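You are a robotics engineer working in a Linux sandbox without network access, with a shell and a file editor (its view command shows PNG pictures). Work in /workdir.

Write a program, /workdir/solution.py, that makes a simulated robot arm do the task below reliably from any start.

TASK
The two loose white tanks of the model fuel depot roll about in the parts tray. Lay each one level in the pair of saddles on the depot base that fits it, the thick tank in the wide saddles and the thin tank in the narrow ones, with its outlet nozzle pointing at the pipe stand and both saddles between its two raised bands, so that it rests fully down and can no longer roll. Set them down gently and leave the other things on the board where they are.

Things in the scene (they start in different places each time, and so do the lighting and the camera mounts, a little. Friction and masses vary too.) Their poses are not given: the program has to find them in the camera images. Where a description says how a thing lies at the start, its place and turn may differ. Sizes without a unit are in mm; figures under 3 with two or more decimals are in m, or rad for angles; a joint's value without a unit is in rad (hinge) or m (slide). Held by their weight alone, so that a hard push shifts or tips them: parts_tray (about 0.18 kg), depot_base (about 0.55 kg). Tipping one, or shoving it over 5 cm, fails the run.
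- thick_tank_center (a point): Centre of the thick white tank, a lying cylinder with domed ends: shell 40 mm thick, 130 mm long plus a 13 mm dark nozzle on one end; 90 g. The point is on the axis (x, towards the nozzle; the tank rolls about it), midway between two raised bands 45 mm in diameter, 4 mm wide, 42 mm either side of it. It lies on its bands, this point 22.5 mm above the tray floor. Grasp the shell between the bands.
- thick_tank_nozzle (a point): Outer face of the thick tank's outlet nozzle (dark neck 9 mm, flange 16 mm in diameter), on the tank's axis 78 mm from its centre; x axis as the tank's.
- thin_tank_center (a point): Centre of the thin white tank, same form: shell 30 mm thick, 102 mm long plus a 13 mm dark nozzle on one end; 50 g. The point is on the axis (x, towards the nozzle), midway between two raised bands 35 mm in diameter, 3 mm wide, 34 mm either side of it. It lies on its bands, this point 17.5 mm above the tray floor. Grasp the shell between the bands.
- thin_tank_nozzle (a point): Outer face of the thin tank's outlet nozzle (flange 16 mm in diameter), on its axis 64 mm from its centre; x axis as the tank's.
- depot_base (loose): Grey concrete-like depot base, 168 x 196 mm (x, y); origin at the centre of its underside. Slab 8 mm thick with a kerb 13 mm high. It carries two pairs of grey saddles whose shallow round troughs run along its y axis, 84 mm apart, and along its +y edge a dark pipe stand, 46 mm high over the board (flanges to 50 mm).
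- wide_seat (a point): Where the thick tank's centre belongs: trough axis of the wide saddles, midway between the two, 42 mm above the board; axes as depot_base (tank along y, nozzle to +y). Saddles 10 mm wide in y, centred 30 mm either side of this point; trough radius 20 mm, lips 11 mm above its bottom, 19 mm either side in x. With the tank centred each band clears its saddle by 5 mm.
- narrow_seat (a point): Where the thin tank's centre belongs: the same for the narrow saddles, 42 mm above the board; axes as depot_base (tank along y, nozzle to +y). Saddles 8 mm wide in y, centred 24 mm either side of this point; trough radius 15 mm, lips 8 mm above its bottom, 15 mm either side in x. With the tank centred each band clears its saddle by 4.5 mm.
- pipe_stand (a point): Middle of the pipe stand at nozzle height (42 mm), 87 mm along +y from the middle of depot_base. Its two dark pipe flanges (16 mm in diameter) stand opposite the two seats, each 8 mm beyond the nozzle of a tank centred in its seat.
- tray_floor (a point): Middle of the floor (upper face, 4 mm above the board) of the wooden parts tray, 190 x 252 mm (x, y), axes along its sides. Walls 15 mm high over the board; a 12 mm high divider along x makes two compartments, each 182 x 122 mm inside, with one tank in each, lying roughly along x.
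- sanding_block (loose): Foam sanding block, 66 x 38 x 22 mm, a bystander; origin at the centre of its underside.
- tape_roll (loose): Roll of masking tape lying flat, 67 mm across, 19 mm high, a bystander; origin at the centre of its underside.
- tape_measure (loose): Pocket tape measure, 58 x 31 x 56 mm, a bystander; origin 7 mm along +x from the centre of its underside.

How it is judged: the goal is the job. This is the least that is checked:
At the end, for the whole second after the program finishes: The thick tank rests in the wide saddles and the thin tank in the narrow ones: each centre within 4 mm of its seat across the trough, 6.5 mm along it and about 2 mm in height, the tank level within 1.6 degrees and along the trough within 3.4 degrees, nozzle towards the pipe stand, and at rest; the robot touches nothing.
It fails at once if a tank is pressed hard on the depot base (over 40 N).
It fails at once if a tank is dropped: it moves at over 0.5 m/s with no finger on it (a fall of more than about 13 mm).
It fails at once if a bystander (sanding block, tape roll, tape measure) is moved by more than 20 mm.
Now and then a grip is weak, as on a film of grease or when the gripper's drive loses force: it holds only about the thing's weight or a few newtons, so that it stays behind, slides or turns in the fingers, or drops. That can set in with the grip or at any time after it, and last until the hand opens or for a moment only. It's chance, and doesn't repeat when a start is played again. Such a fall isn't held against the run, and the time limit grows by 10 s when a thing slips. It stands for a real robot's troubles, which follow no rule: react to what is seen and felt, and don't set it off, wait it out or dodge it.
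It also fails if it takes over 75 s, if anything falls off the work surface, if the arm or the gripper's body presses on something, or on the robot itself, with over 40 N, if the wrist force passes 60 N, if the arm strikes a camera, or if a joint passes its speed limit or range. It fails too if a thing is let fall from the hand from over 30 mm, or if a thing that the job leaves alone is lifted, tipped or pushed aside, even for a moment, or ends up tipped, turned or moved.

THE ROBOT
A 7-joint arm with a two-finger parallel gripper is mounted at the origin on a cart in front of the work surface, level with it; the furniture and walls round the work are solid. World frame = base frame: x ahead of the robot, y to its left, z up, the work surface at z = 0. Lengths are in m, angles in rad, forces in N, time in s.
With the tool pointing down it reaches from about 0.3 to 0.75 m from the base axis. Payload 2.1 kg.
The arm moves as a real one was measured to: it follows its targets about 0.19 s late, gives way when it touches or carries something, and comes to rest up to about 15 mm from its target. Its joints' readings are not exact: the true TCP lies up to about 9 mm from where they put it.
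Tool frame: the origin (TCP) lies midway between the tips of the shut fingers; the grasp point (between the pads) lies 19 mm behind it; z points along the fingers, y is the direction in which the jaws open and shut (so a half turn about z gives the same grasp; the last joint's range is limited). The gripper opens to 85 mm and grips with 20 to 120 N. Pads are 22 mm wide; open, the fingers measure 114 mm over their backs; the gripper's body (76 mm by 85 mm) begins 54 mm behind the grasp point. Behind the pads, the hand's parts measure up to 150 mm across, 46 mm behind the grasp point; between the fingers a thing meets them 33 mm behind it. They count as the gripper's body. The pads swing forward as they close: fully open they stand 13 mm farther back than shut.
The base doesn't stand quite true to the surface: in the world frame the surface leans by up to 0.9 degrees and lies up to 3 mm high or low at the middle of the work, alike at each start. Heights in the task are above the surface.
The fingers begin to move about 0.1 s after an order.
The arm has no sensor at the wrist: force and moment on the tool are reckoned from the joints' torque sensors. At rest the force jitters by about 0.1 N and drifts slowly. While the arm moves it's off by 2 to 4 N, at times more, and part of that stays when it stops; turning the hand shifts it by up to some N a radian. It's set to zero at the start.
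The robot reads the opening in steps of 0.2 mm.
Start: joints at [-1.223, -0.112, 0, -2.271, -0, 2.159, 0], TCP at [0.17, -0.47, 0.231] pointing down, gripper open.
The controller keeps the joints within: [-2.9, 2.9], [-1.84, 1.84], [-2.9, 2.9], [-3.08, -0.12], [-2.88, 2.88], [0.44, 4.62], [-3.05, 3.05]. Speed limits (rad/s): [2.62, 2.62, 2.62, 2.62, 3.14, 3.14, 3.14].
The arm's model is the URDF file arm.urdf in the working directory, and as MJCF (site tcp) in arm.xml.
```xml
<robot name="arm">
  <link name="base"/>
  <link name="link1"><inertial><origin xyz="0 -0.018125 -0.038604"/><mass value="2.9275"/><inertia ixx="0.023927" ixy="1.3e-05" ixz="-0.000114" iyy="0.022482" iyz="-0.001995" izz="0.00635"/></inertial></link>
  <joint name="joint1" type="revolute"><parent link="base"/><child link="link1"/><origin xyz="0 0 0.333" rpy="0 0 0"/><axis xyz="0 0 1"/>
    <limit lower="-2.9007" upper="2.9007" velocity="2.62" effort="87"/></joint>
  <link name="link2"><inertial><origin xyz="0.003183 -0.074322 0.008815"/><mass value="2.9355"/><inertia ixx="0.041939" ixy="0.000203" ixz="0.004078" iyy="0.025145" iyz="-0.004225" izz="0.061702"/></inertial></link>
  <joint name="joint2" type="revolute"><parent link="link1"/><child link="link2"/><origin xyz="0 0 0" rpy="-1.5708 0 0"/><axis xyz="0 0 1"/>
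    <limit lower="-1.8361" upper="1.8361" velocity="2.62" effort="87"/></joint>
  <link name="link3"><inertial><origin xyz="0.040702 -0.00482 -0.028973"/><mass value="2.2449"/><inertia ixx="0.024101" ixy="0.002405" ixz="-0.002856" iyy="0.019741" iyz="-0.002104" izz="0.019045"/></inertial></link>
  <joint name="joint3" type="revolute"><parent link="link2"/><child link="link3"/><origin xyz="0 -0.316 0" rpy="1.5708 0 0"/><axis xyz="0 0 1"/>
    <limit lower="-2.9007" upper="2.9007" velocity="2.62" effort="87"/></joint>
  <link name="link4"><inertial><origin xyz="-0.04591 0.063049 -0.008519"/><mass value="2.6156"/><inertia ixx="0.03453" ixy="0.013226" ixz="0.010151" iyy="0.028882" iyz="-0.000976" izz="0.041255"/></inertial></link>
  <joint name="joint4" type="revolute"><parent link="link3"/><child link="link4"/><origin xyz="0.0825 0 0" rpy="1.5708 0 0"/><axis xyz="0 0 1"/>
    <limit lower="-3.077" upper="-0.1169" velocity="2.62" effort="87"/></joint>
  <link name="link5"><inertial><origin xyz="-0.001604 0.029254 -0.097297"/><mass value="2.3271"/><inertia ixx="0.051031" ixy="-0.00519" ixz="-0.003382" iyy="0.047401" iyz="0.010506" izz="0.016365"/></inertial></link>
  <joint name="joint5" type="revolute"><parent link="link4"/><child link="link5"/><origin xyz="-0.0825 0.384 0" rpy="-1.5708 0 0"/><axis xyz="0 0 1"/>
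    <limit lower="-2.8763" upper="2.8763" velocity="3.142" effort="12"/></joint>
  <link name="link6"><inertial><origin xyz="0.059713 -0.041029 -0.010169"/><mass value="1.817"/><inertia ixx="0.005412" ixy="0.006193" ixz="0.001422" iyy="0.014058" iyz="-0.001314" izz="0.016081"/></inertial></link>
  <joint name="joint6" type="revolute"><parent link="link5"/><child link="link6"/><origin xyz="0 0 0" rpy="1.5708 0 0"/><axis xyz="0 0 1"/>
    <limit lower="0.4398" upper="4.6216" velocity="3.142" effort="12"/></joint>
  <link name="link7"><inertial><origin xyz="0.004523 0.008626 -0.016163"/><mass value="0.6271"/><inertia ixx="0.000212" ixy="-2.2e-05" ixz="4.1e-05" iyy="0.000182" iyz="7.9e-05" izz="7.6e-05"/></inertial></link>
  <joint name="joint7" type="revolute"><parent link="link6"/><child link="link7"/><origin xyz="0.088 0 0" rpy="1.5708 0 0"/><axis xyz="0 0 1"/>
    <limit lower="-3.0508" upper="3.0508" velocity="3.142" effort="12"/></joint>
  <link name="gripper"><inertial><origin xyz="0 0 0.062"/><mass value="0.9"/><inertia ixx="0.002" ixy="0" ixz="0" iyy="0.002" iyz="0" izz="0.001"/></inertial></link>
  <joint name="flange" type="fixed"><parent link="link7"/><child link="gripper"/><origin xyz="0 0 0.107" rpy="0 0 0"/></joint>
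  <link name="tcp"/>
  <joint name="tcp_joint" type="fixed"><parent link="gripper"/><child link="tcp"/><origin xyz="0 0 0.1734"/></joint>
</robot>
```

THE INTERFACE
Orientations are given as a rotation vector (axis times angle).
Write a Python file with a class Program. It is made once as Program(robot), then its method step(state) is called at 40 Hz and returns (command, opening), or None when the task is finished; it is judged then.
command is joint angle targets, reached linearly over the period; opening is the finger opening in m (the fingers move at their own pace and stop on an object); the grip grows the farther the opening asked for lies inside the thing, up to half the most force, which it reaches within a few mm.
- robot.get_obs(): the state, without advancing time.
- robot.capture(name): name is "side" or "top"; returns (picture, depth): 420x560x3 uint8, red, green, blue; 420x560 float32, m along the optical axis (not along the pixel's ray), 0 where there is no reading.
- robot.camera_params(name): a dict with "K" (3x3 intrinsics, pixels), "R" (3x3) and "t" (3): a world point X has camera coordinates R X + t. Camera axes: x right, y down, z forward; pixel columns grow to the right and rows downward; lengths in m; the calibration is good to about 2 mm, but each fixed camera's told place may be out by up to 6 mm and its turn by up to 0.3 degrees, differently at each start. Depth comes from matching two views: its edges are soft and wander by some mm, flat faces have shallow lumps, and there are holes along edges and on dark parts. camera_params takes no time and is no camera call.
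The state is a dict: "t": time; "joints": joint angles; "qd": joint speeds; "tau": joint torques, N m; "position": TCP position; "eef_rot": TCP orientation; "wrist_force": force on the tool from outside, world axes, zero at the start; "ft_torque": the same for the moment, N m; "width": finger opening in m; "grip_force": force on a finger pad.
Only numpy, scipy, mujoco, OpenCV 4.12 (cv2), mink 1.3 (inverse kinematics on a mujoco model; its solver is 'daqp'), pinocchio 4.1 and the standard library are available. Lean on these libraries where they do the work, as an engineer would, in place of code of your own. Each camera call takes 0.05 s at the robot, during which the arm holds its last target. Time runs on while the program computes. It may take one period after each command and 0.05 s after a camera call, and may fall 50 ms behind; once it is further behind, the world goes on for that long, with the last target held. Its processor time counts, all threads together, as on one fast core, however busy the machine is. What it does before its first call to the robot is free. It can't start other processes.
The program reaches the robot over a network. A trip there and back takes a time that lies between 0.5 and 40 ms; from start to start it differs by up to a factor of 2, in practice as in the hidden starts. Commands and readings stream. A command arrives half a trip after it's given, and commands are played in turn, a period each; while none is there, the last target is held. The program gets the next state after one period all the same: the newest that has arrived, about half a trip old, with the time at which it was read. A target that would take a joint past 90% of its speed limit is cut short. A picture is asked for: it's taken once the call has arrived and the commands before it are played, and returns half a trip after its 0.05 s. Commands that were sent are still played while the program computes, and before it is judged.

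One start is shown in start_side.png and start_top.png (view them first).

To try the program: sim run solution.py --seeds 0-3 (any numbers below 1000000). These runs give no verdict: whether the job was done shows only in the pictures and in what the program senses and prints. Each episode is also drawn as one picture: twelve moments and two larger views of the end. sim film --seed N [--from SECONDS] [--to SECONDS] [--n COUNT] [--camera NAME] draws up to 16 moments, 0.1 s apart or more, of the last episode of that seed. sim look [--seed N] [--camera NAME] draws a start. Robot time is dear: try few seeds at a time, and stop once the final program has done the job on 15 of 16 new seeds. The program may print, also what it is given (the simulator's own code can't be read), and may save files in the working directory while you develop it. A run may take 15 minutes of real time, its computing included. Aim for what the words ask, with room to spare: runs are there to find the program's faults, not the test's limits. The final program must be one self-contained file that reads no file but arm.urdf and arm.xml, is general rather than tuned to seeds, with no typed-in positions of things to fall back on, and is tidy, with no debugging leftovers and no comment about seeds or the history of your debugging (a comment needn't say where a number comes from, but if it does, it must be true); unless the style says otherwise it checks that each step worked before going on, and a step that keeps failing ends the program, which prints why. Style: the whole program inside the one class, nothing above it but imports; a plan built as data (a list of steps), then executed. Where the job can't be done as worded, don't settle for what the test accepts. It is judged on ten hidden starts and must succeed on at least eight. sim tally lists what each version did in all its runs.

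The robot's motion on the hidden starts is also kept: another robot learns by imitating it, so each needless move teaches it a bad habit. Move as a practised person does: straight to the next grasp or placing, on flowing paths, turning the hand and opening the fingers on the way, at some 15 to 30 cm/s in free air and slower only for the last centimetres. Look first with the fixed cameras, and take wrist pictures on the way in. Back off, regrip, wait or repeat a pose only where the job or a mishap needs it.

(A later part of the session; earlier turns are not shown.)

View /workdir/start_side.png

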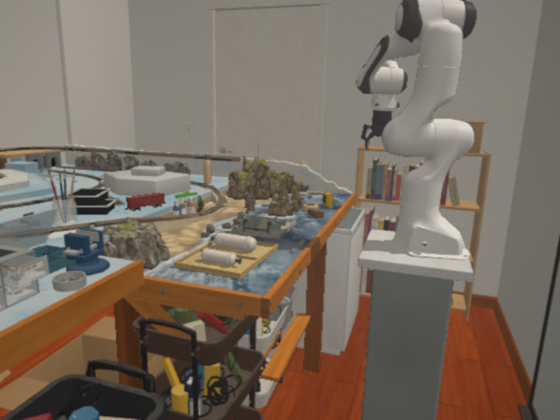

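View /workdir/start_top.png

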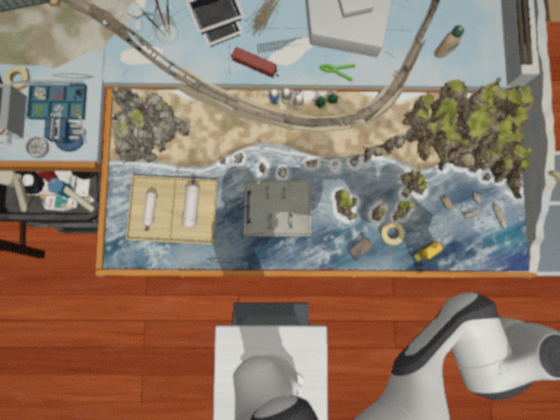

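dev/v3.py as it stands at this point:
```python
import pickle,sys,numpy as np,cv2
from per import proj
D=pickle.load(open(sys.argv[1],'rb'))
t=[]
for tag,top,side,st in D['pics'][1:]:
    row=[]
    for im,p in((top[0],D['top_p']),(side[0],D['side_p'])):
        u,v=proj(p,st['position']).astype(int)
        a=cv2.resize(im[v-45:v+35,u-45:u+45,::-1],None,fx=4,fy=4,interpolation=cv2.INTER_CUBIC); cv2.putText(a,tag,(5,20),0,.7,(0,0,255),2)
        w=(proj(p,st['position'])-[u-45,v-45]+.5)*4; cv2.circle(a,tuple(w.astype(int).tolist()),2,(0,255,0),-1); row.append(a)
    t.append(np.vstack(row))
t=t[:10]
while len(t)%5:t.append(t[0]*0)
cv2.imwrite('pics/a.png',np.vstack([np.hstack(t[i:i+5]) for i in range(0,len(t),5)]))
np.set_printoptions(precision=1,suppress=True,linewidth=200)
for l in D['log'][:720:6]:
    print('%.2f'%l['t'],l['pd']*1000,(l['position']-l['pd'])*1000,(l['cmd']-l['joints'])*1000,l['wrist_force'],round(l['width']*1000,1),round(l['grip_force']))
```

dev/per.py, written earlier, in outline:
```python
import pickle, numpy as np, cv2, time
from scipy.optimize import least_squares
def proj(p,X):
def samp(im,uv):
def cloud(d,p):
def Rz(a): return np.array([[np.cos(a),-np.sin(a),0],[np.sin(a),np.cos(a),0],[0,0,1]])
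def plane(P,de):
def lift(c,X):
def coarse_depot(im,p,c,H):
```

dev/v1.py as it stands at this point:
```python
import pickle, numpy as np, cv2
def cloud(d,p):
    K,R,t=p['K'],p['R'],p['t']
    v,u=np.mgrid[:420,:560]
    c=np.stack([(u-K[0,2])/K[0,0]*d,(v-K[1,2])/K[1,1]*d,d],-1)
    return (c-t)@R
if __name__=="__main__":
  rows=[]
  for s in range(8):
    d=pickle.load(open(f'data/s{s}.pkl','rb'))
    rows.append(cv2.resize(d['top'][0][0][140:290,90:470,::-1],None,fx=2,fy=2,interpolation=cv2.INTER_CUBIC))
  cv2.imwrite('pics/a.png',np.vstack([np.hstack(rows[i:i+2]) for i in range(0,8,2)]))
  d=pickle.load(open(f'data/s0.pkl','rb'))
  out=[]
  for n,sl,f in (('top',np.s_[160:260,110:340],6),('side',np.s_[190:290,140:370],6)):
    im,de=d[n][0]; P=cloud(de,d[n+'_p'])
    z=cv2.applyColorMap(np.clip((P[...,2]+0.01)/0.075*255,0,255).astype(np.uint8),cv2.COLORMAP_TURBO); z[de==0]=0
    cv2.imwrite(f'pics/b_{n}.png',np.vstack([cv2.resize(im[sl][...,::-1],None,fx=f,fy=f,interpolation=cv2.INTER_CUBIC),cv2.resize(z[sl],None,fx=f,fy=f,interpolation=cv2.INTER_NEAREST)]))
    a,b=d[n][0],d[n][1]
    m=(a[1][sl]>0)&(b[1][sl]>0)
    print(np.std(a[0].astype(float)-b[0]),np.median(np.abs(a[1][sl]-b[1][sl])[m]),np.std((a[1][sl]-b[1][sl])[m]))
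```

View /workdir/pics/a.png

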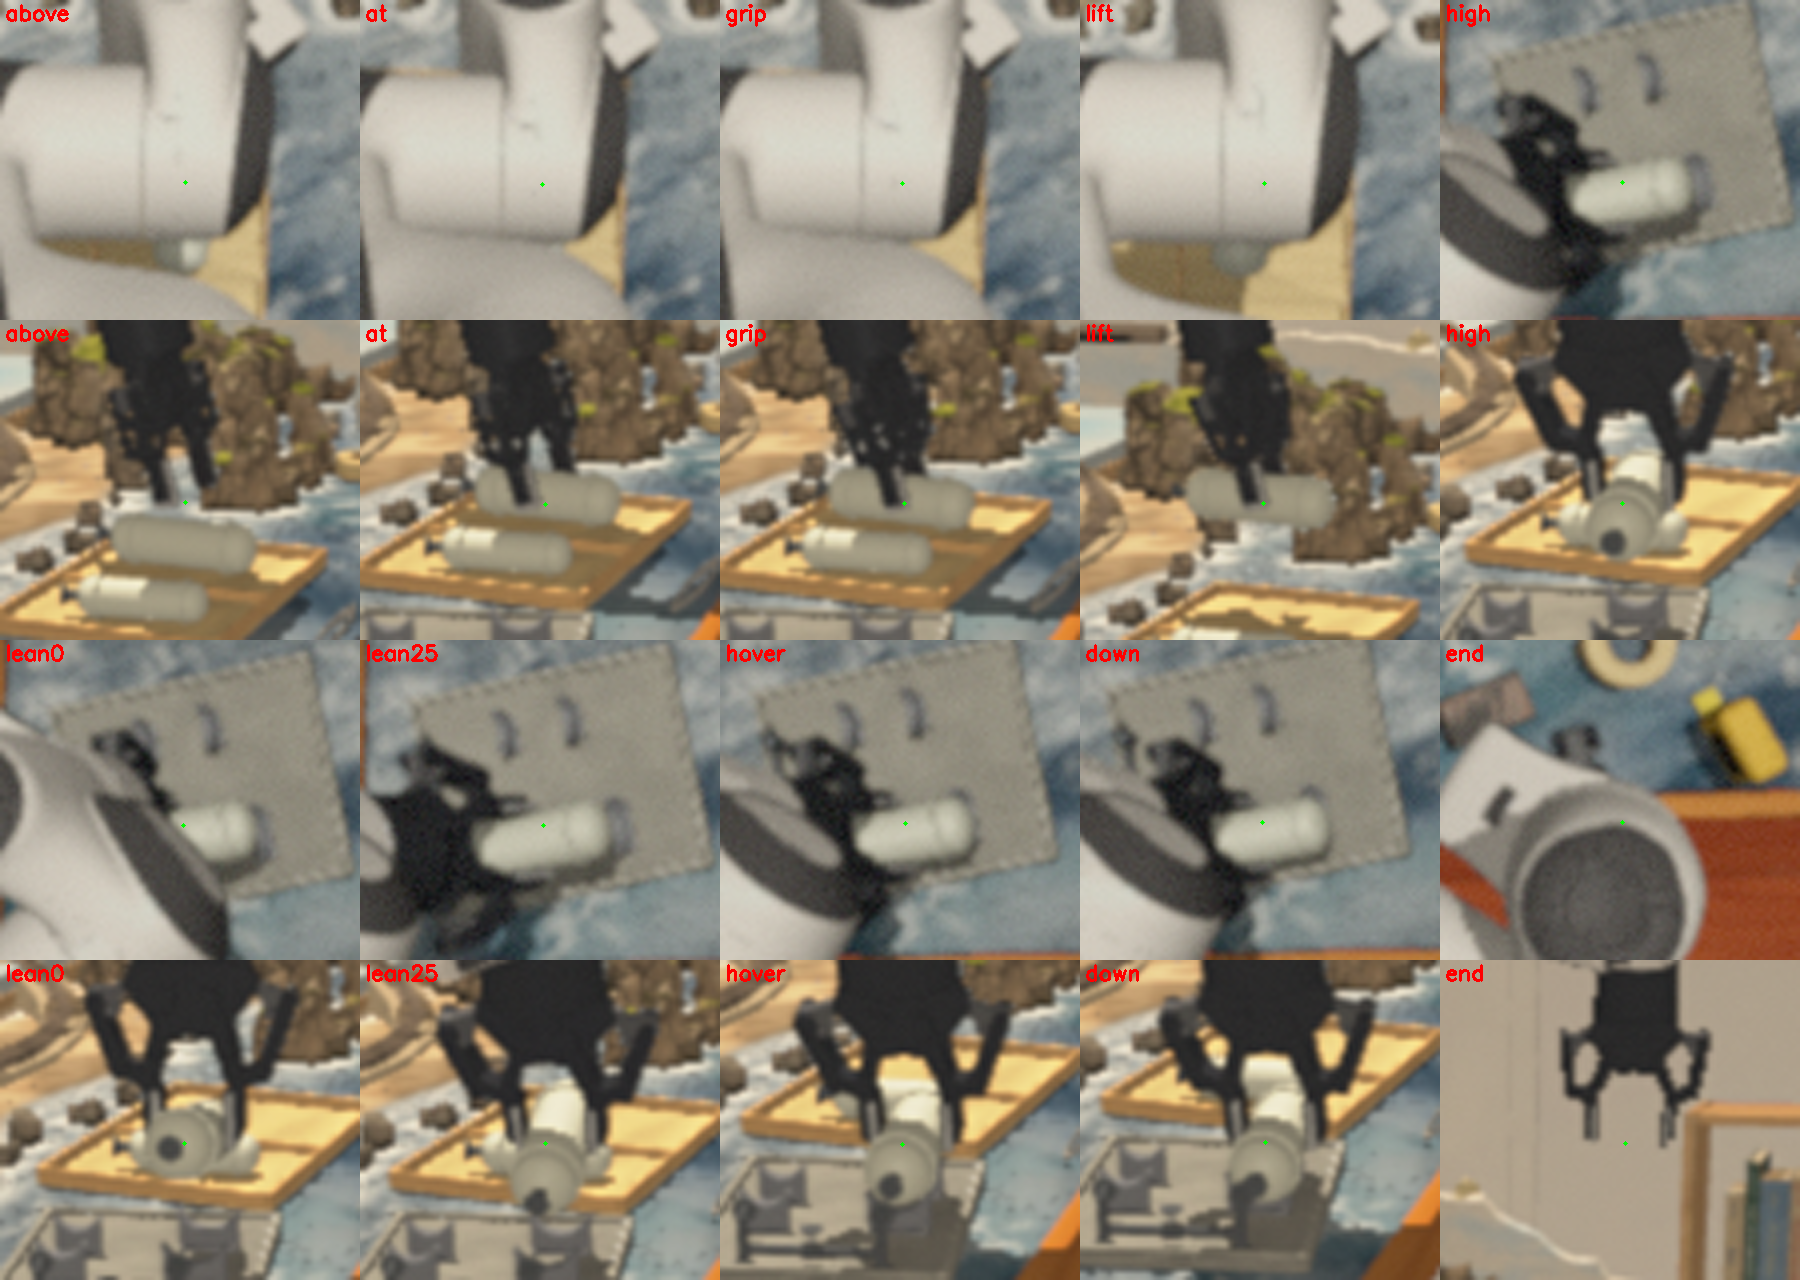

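```bash
cd /workdir; cat > dev/rec.py <<'E'
import pickle
u=pickle._Unpickler(open('data/e475371.pkl','rb'))
try: u.load()
except Exception as e: print(repr(e))
log=[v for v in u.memo.values() if isinstance(v,list) and len(v)>1000][0]
pics=[v for v in u.memo.values() if isinstance(v,tuple) and len(v)==4 and isinstance(v[0],str) and isinstance(v[3],dict)]
s=pickle.load(open('data/s0.pkl','rb'))
pickle.dump(dict(log=log,pics=pics,top_p=s['top_p'],side_p=s['side_p']),open('data/e0.pkl','wb')); print(len(log),[p[0] for p in pics])
E
python dev/rec.py; rm data/e475371.pkl; mv data/e439361.pkl data/e1.pkl; sed -i 's/^t=t\[:10\]/t=[t[i] for i in (0,2,4,5,6,7,8,9,11,-1)]/' dev/v3.py; python dev/v3.py data/e0.pkl >/dev/null
cat > dev/idn.py <<'E'
import pickle,numpy as np,mujoco
from scipy.optimize import least_squares
from scipy.signal import savgol_filter as sg
np.set_printoptions(precision=3,suppress=True,linewidth=200)
m=mujoco.MjModel.from_xml_path('arm.xml'); d=mujoco.MjData(m)
for f in('e0','e1'):
  L=pickle.load(open(f'data/{f}.pkl','rb'))['log'][1:]
  t=np.array([l['t'] for l in L]); q=np.array([l['joints'] for l in L]); v=np.array([l['qd'] for l in L]); c=np.array([l['cmd'] for l in L])
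  print(np.unique(np.round(np.diff(t),3),return_counts=True))
  a=sg(v,5,2,deriv=1,delta=.025,axis=0); J=[];T=[]
  for i in range(len(t)):
    d.qpos[:]=q[i]; d.qvel[:]=v[i]; mujoco.mj_forward(m,d); j=np.zeros((6,7)); mujoco.mj_jac(m,d,j[:3],j[3:],d.site_xpos[0]-d.site_xmat[0].reshape(3,3)[:,2]*.1734,7); J.append(j)
    M=np.zeros(7); mujoco.mj_mulM(m,d,M,a[i]); b=d.qfrc_bias.copy(); d.qvel[:]=0; mujoco.mj_forward(m,d); T.append(M+b-d.qfrc_bias)
  J=np.array(J);T=np.array(T); W=abs(v)>.02
  for dl in(.025,.0375,.05,.0625,.075):
    e=np.array([np.interp(t-dl,t,c[:,k]) for k in range(7)]).T-q
    def res(x):
        Kq,Kd,fr,b=x[:28].reshape(4,7); kx=np.repeat(x[28:30],3); kd=np.repeat(x[30:32],3)
        w=kx*np.einsum('nij,nj->ni',J,e)-kd*np.einsum('nij,nj->ni',J,v)
        r=Kq*e-Kd*v+np.einsum('nij,ni->nj',J,w)-fr*np.sign(v)-b-T
        return r[W]
    x0=np.r_[40,30,50,25,35,25,10,4,6,5,5,3,2,1,np.ones(7),np.zeros(7),400,15,37,2]
    r=least_squares(lambda x:np.r_[res(x),(x[:7]-x0[:7])*10],x0,loss='soft_l1',f_scale=.2); print(f,dl,r.cost.round(1),np.std(res(r.x)).round(3)); print(r.x[:28].reshape(4,7),r.x[28:])
E
python dev/idn.py
```

View /workdir/pics/a.png

```text
EOFError()
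2041 ['init', 'above', 'at', 'grip', 'lift', 'high', 'lean0', 'lean25', 'hover', 'down', 'above', 'at', 'grip', 'lift', 'high', 'lean0', 'lean25', 'hover', 'down']
(array([0.025, 0.125, 0.133]), array([2021,   12,    6]))
e0 0.025 132.6 0.341
[[39.994 29.99  50.    24.968 34.988 24.98   9.973]
 [ 8.686  7.764 21.156  7.149  5.933  4.418  1.897]
 [ 0.54   0.832  0.33   0.511  0.772  0.455  0.27 ]
 [-0.07  -0.955 -0.058  0.075 -0.021  0.077 -0.026]] [164.764   2.733  19.969   0.459]
e0 0.0375 108.1 0.294
[[39.995 29.991 50.    24.978 34.99  24.985  9.983]
 [ 8.159  7.623 20.222  6.924  5.543  4.112  1.785]
 [ 0.561  0.868  0.336  0.544  0.79   0.476  0.293]
 [-0.06  -1.048 -0.023  0.134 -0.021  0.099 -0.032]] [195.924   5.032  23.058   0.862]
e0 0.05 84.0 0.248
[[39.997 29.993 50.    24.984 34.993 24.988  9.989]
 [ 7.603  7.52  17.39   6.703  5.152  3.796  1.676]
 [ 0.582  0.908  0.387  0.582  0.809  0.5    0.318]
 [-0.049 -1.152  0.009  0.201 -0.02   0.124 -0.038]] [232.007   7.552  26.262   1.248]
e0 0.0625 64.2 0.212
[[39.998 29.994 50.    24.989 34.995 24.991  9.993]
 [ 7.013  7.438 13.52   6.474  4.741  3.457  1.563]
 [ 0.607  0.945  0.464  0.626  0.827  0.523  0.341]
 [-0.038 -1.255  0.035  0.269 -0.019  0.147 -0.043]] [270.879   9.835  29.029   1.532]
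e0 0.075 49.0 0.188
[[39.999 29.996 50.    24.993 34.997 24.994  9.996]
 [ 6.399  7.421  8.308  6.26   4.334  3.101  1.449]
 [ 0.64   0.985  0.575  0.68   0.843  0.544  0.364]
 [-0.025 -1.368  0.056  0.345 -0.02   0.169 -0.046]] [317.209  12.006  31.818   1.745]
(array([0.025, 0.125, 0.133]), array([1050,    7,    2]))
e1 0.025 66.2 0.35
[[39.997 29.994 50.001 24.987 34.997 24.992  9.994]
 [ 8.344  7.546 11.747  6.938  6.016  4.274  1.81 ]
 [ 0.513  0.783  0.498  0.533  0.667  0.466  0.211]
 [ 0.019 -0.868 -0.232  0.045  0.059  0.03  -0.057]] [156.458   1.006  19.74    0.254]
e1 0.0375 53.6 0.299
[[39.997 29.995 50.001 24.989 34.998 24.994  9.996]
 [ 7.863  7.385 11.277  6.769  5.649  4.013  1.708]
 [ 0.529  0.839  0.51   0.561  0.69   0.479  0.233]
 [ 0.011 -0.965 -0.198  0.102  0.048  0.04  -0.058]] [187.037   2.517  22.869   0.505]
e1 0.05 41.4 0.247
[[39.998 29.996 50.001 24.991 34.998 24.995  9.997]
 [ 7.373  7.243 10.319  6.615  5.271  3.74   1.609]
 [ 0.547  0.908  0.526  0.595  0.721  0.498  0.26 ]
 [ 0.004 -1.08  -0.155  0.168  0.032  0.054 -0.059]] [224.118   4.487  26.25    0.797]
e1 0.0625 31.6 0.203
[[39.999 29.998 50.    24.993 34.999 24.996  9.998]
 [ 6.859  7.069  8.902  6.447  4.862  3.433  1.509]
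 [ 0.567  0.983  0.546  0.63   0.754  0.519  0.289]
 [-0.003 -1.195 -0.109  0.238  0.013  0.068 -0.06 ]] [264.      6.634  29.136   1.069]
e1 0.075 25.0 0.172
[[40.    29.999 50.    24.996 34.999 24.998  9.999]
 [ 6.353  6.908  7.129  6.328  4.442  3.107  1.411]
 [ 0.585  1.06   0.567  0.671  0.791  0.541  0.319]
 [-0.007 -1.312 -0.057  0.317 -0.01   0.085 -0.062]] [312.741   9.028  32.148   1.322]
```

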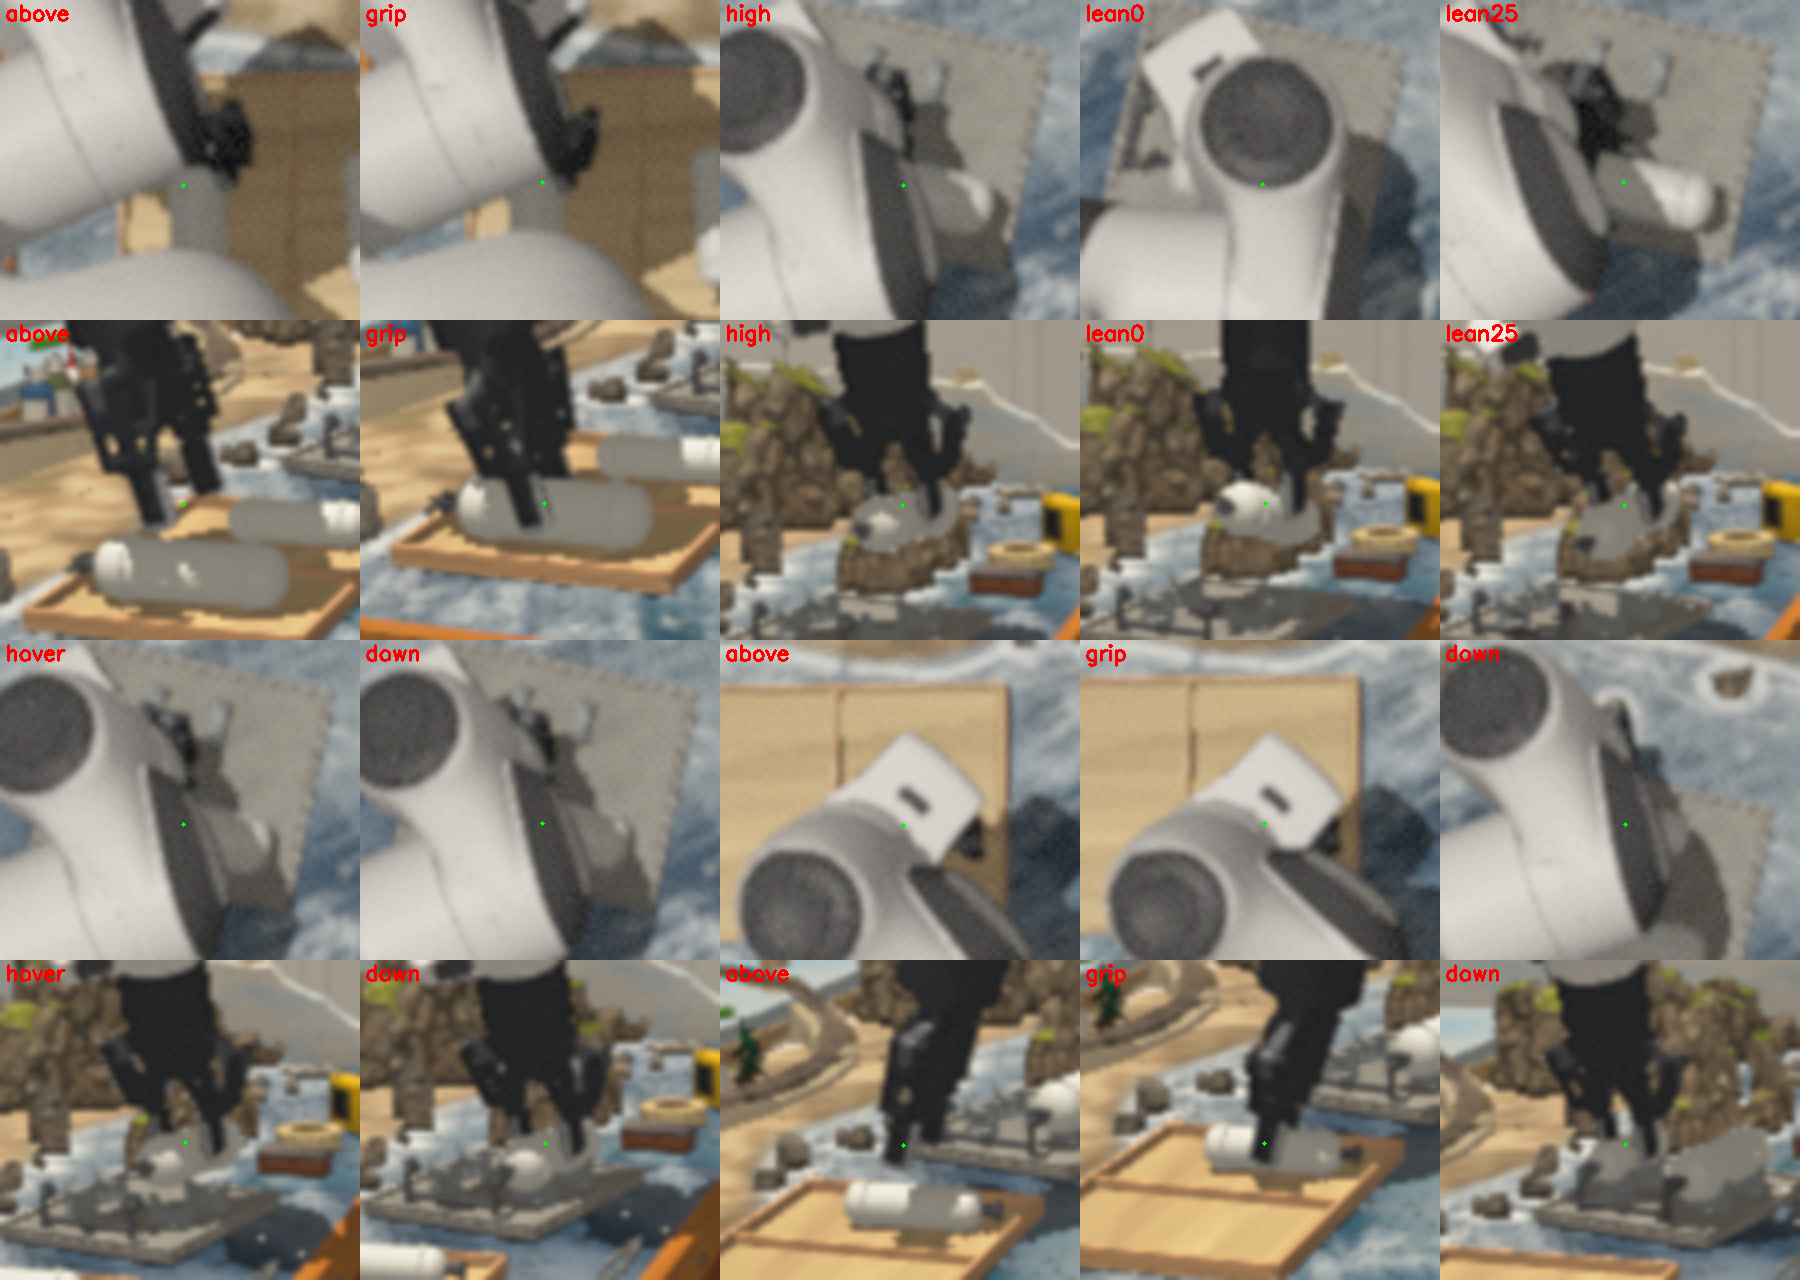

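```bash
cd /workdir; sed -i 's/for dl in(.*):/for dl in(.0875,.1,.1125,.125):/' dev/idn.py; python dev/idn.py; cat > dev/v4.py <<'E'
import pickle,sys,numpy as np,cv2
from per import proj
t=[]
for f,ids in(('e0',(5,7,8,15,16)),('e1',(5,6,8))):
  D=pickle.load(open(f'data/{f}.pkl','rb'))
  for i in ids:
    tag,top,side,st=D['pics'][i]
    u,v=proj(D['top_p'],st['position']).astype(int)
    sl=np.s_[v-18:v+20,u-3:u+34]
    im=top[0][sl].astype(np.float32); b=D['pics'][0][1][0][sl].astype(np.float32)
    L=np.log(im+1); ch=L[...,2]-.5*(L[...,0]+L[...,1])
    de=top[1][sl]
    g=lambda a:cv2.applyColorMap(np.clip(a*255,0,255).astype(np.uint8),cv2.COLORMAP_TURBO)
    t.append(cv2.resize(np.vstack([np.clip((im[...,::-1]-40)*1.5,0,255).astype(np.uint8),g((ch+.2)/.25),g(im.sum(2)/b.sum(2)/1.6),g((D['pics'][0][1][1][sl]-de)/.12)]),None,fx=6,fy=6,interpolation=cv2.INTER_NEAREST))
cv2.imwrite('pics/a.png',np.hstack(t))
for s in range(8):
    d=pickle.load(open(f'data/s{s}.pkl','rb'))
    n=(d['top'][0][0].astype(float)-d['top'][1][0])[160:260,110:340]
    print(n.std((0,1))/1.414,np.corrcoef(n.reshape(-1,3).T)[0],np.corrcoef(n[:,1:,0].ravel(),n[:,:-1,0].ravel())[0,1])
E
python dev/v4.py
```

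View /workdir/pics/a.png

```text
(array([0.025, 0.125, 0.133]), array([2021,   12,    6]))
e0 0.0875 44.7 0.188
[[40.001 29.998 50.    24.998 34.999 24.997  9.998]
 [ 5.775  7.4    2.271  6.014  3.907  2.728  1.329]
 [ 0.676  1.025  0.71   0.737  0.855  0.559  0.381]
 [-0.011 -1.472  0.067  0.406 -0.023  0.184 -0.048]] [362.593  13.493  33.407   1.811]
e0 0.1 57.0 0.214
[[40.002 30.001 50.    25.001 35.    24.999 10.   ]
 [ 5.199  7.378 -5.728  5.752  3.483  2.358  1.206]
 [ 0.708  1.056  0.898  0.793  0.858  0.565  0.388]
 [ 0.006 -1.567  0.064  0.448 -0.023  0.192 -0.048]] [404.533  14.145  33.679   1.733]
e0 0.1125 79.9 0.257
[[ 40.002  30.002  50.     25.001  35.     25.     10.   ]
 [  4.643   7.295 -12.858   5.512   3.048   1.997   1.08 ]
 [  0.73    1.067   1.065   0.83    0.86    0.566   0.39 ]
 [  0.021  -1.625   0.051   0.481  -0.024   0.193  -0.048]] [432.307  14.212  31.598   1.567]
e0 0.125 111.0 0.314
[[ 40.001  30.003  50.     25.001  34.999  25.     10.   ]
 [  4.088   7.141 -20.419   5.254   2.619   1.661   0.953]
 [  0.742   1.071   1.239   0.847   0.862   0.564   0.389]
 [  0.033  -1.652   0.026   0.493  -0.025   0.19   -0.045]] [445.959  13.848  27.805   1.355]
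(array([0.025, 0.125, 0.133]), array([1050,    7,    2]))
e1 0.0875 24.4 0.171
[[40.001 30.001 50.    24.998 35.    24.999  9.999]
 [ 5.825  6.705  5.202  6.257  3.986  2.749  1.308]
 [ 0.606  1.139  0.594  0.711  0.824  0.557  0.346]
 [ 0.001 -1.418 -0.01   0.39  -0.031  0.1   -0.063]] [363.252  11.158  34.103   1.487]
e1 0.1 33.4 0.207
[[40.002 30.003 49.999 25.001 35.    25.    10.   ]
 [ 5.228  6.448  1.779  6.241  3.507  2.388  1.206]
 [ 0.64   1.233  0.649  0.732  0.858  0.579  0.376]
 [ 0.026 -1.533  0.036  0.457 -0.052  0.114 -0.062]] [409.778  13.546  34.471   1.639]
e1 0.1125 48.9 0.263
[[40.002 30.003 49.999 25.001 35.    25.001 10.   ]
 [ 4.625  6.142 -2.488  6.104  3.038  2.034  1.096]
 [ 0.675  1.296  0.73   0.735  0.882  0.594  0.394]
 [ 0.03  -1.612  0.072  0.509 -0.068  0.121 -0.061]] [441.034  15.079  32.532   1.636]
e1 0.125 69.9 0.341
[[40.001 30.004 49.999 25.001 35.    25.001  9.999]
 [ 4.067  5.866 -6.901  5.924  2.604  1.697  0.976]
 [ 0.708  1.328  0.82   0.737  0.889  0.597  0.399]
 [ 0.022 -1.65   0.078  0.539 -0.073  0.12  -0.059]] [458.776  15.413  28.775   1.48 ]
[1.60353437 1.5873675  1.65464218] [1.         0.73284752 0.71860687] -0.037090696734581034
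[1.61917408 1.61177095 1.74327533] [1.         0.73554265 0.71916408] -0.032474982106217375
[1.588951   1.58323197 1.65088722] [1.         0.73297843 0.7219112 ] -0.034051705361304564
[1.54027029 1.54258845 1.59521584] [1.         0.73129734 0.71516604] -0.04802893691879793
[1.45010184 1.40111175 1.45014142] [1.         0.73465754 0.72125611] -0.02997215981555741
[1.45623013 1.44010696 1.50729622] [1.         0.72759908 0.71736282] -0.04278226529793669
[1.60494057 1.61153459 1.6530187 ] [1.         0.73589908 0.72295841] -0.043259824250021416
[1.65571512 1.62517409 1.66599821] [1.         0.73867561 0.7221833 ] -0.04780633471803938
```

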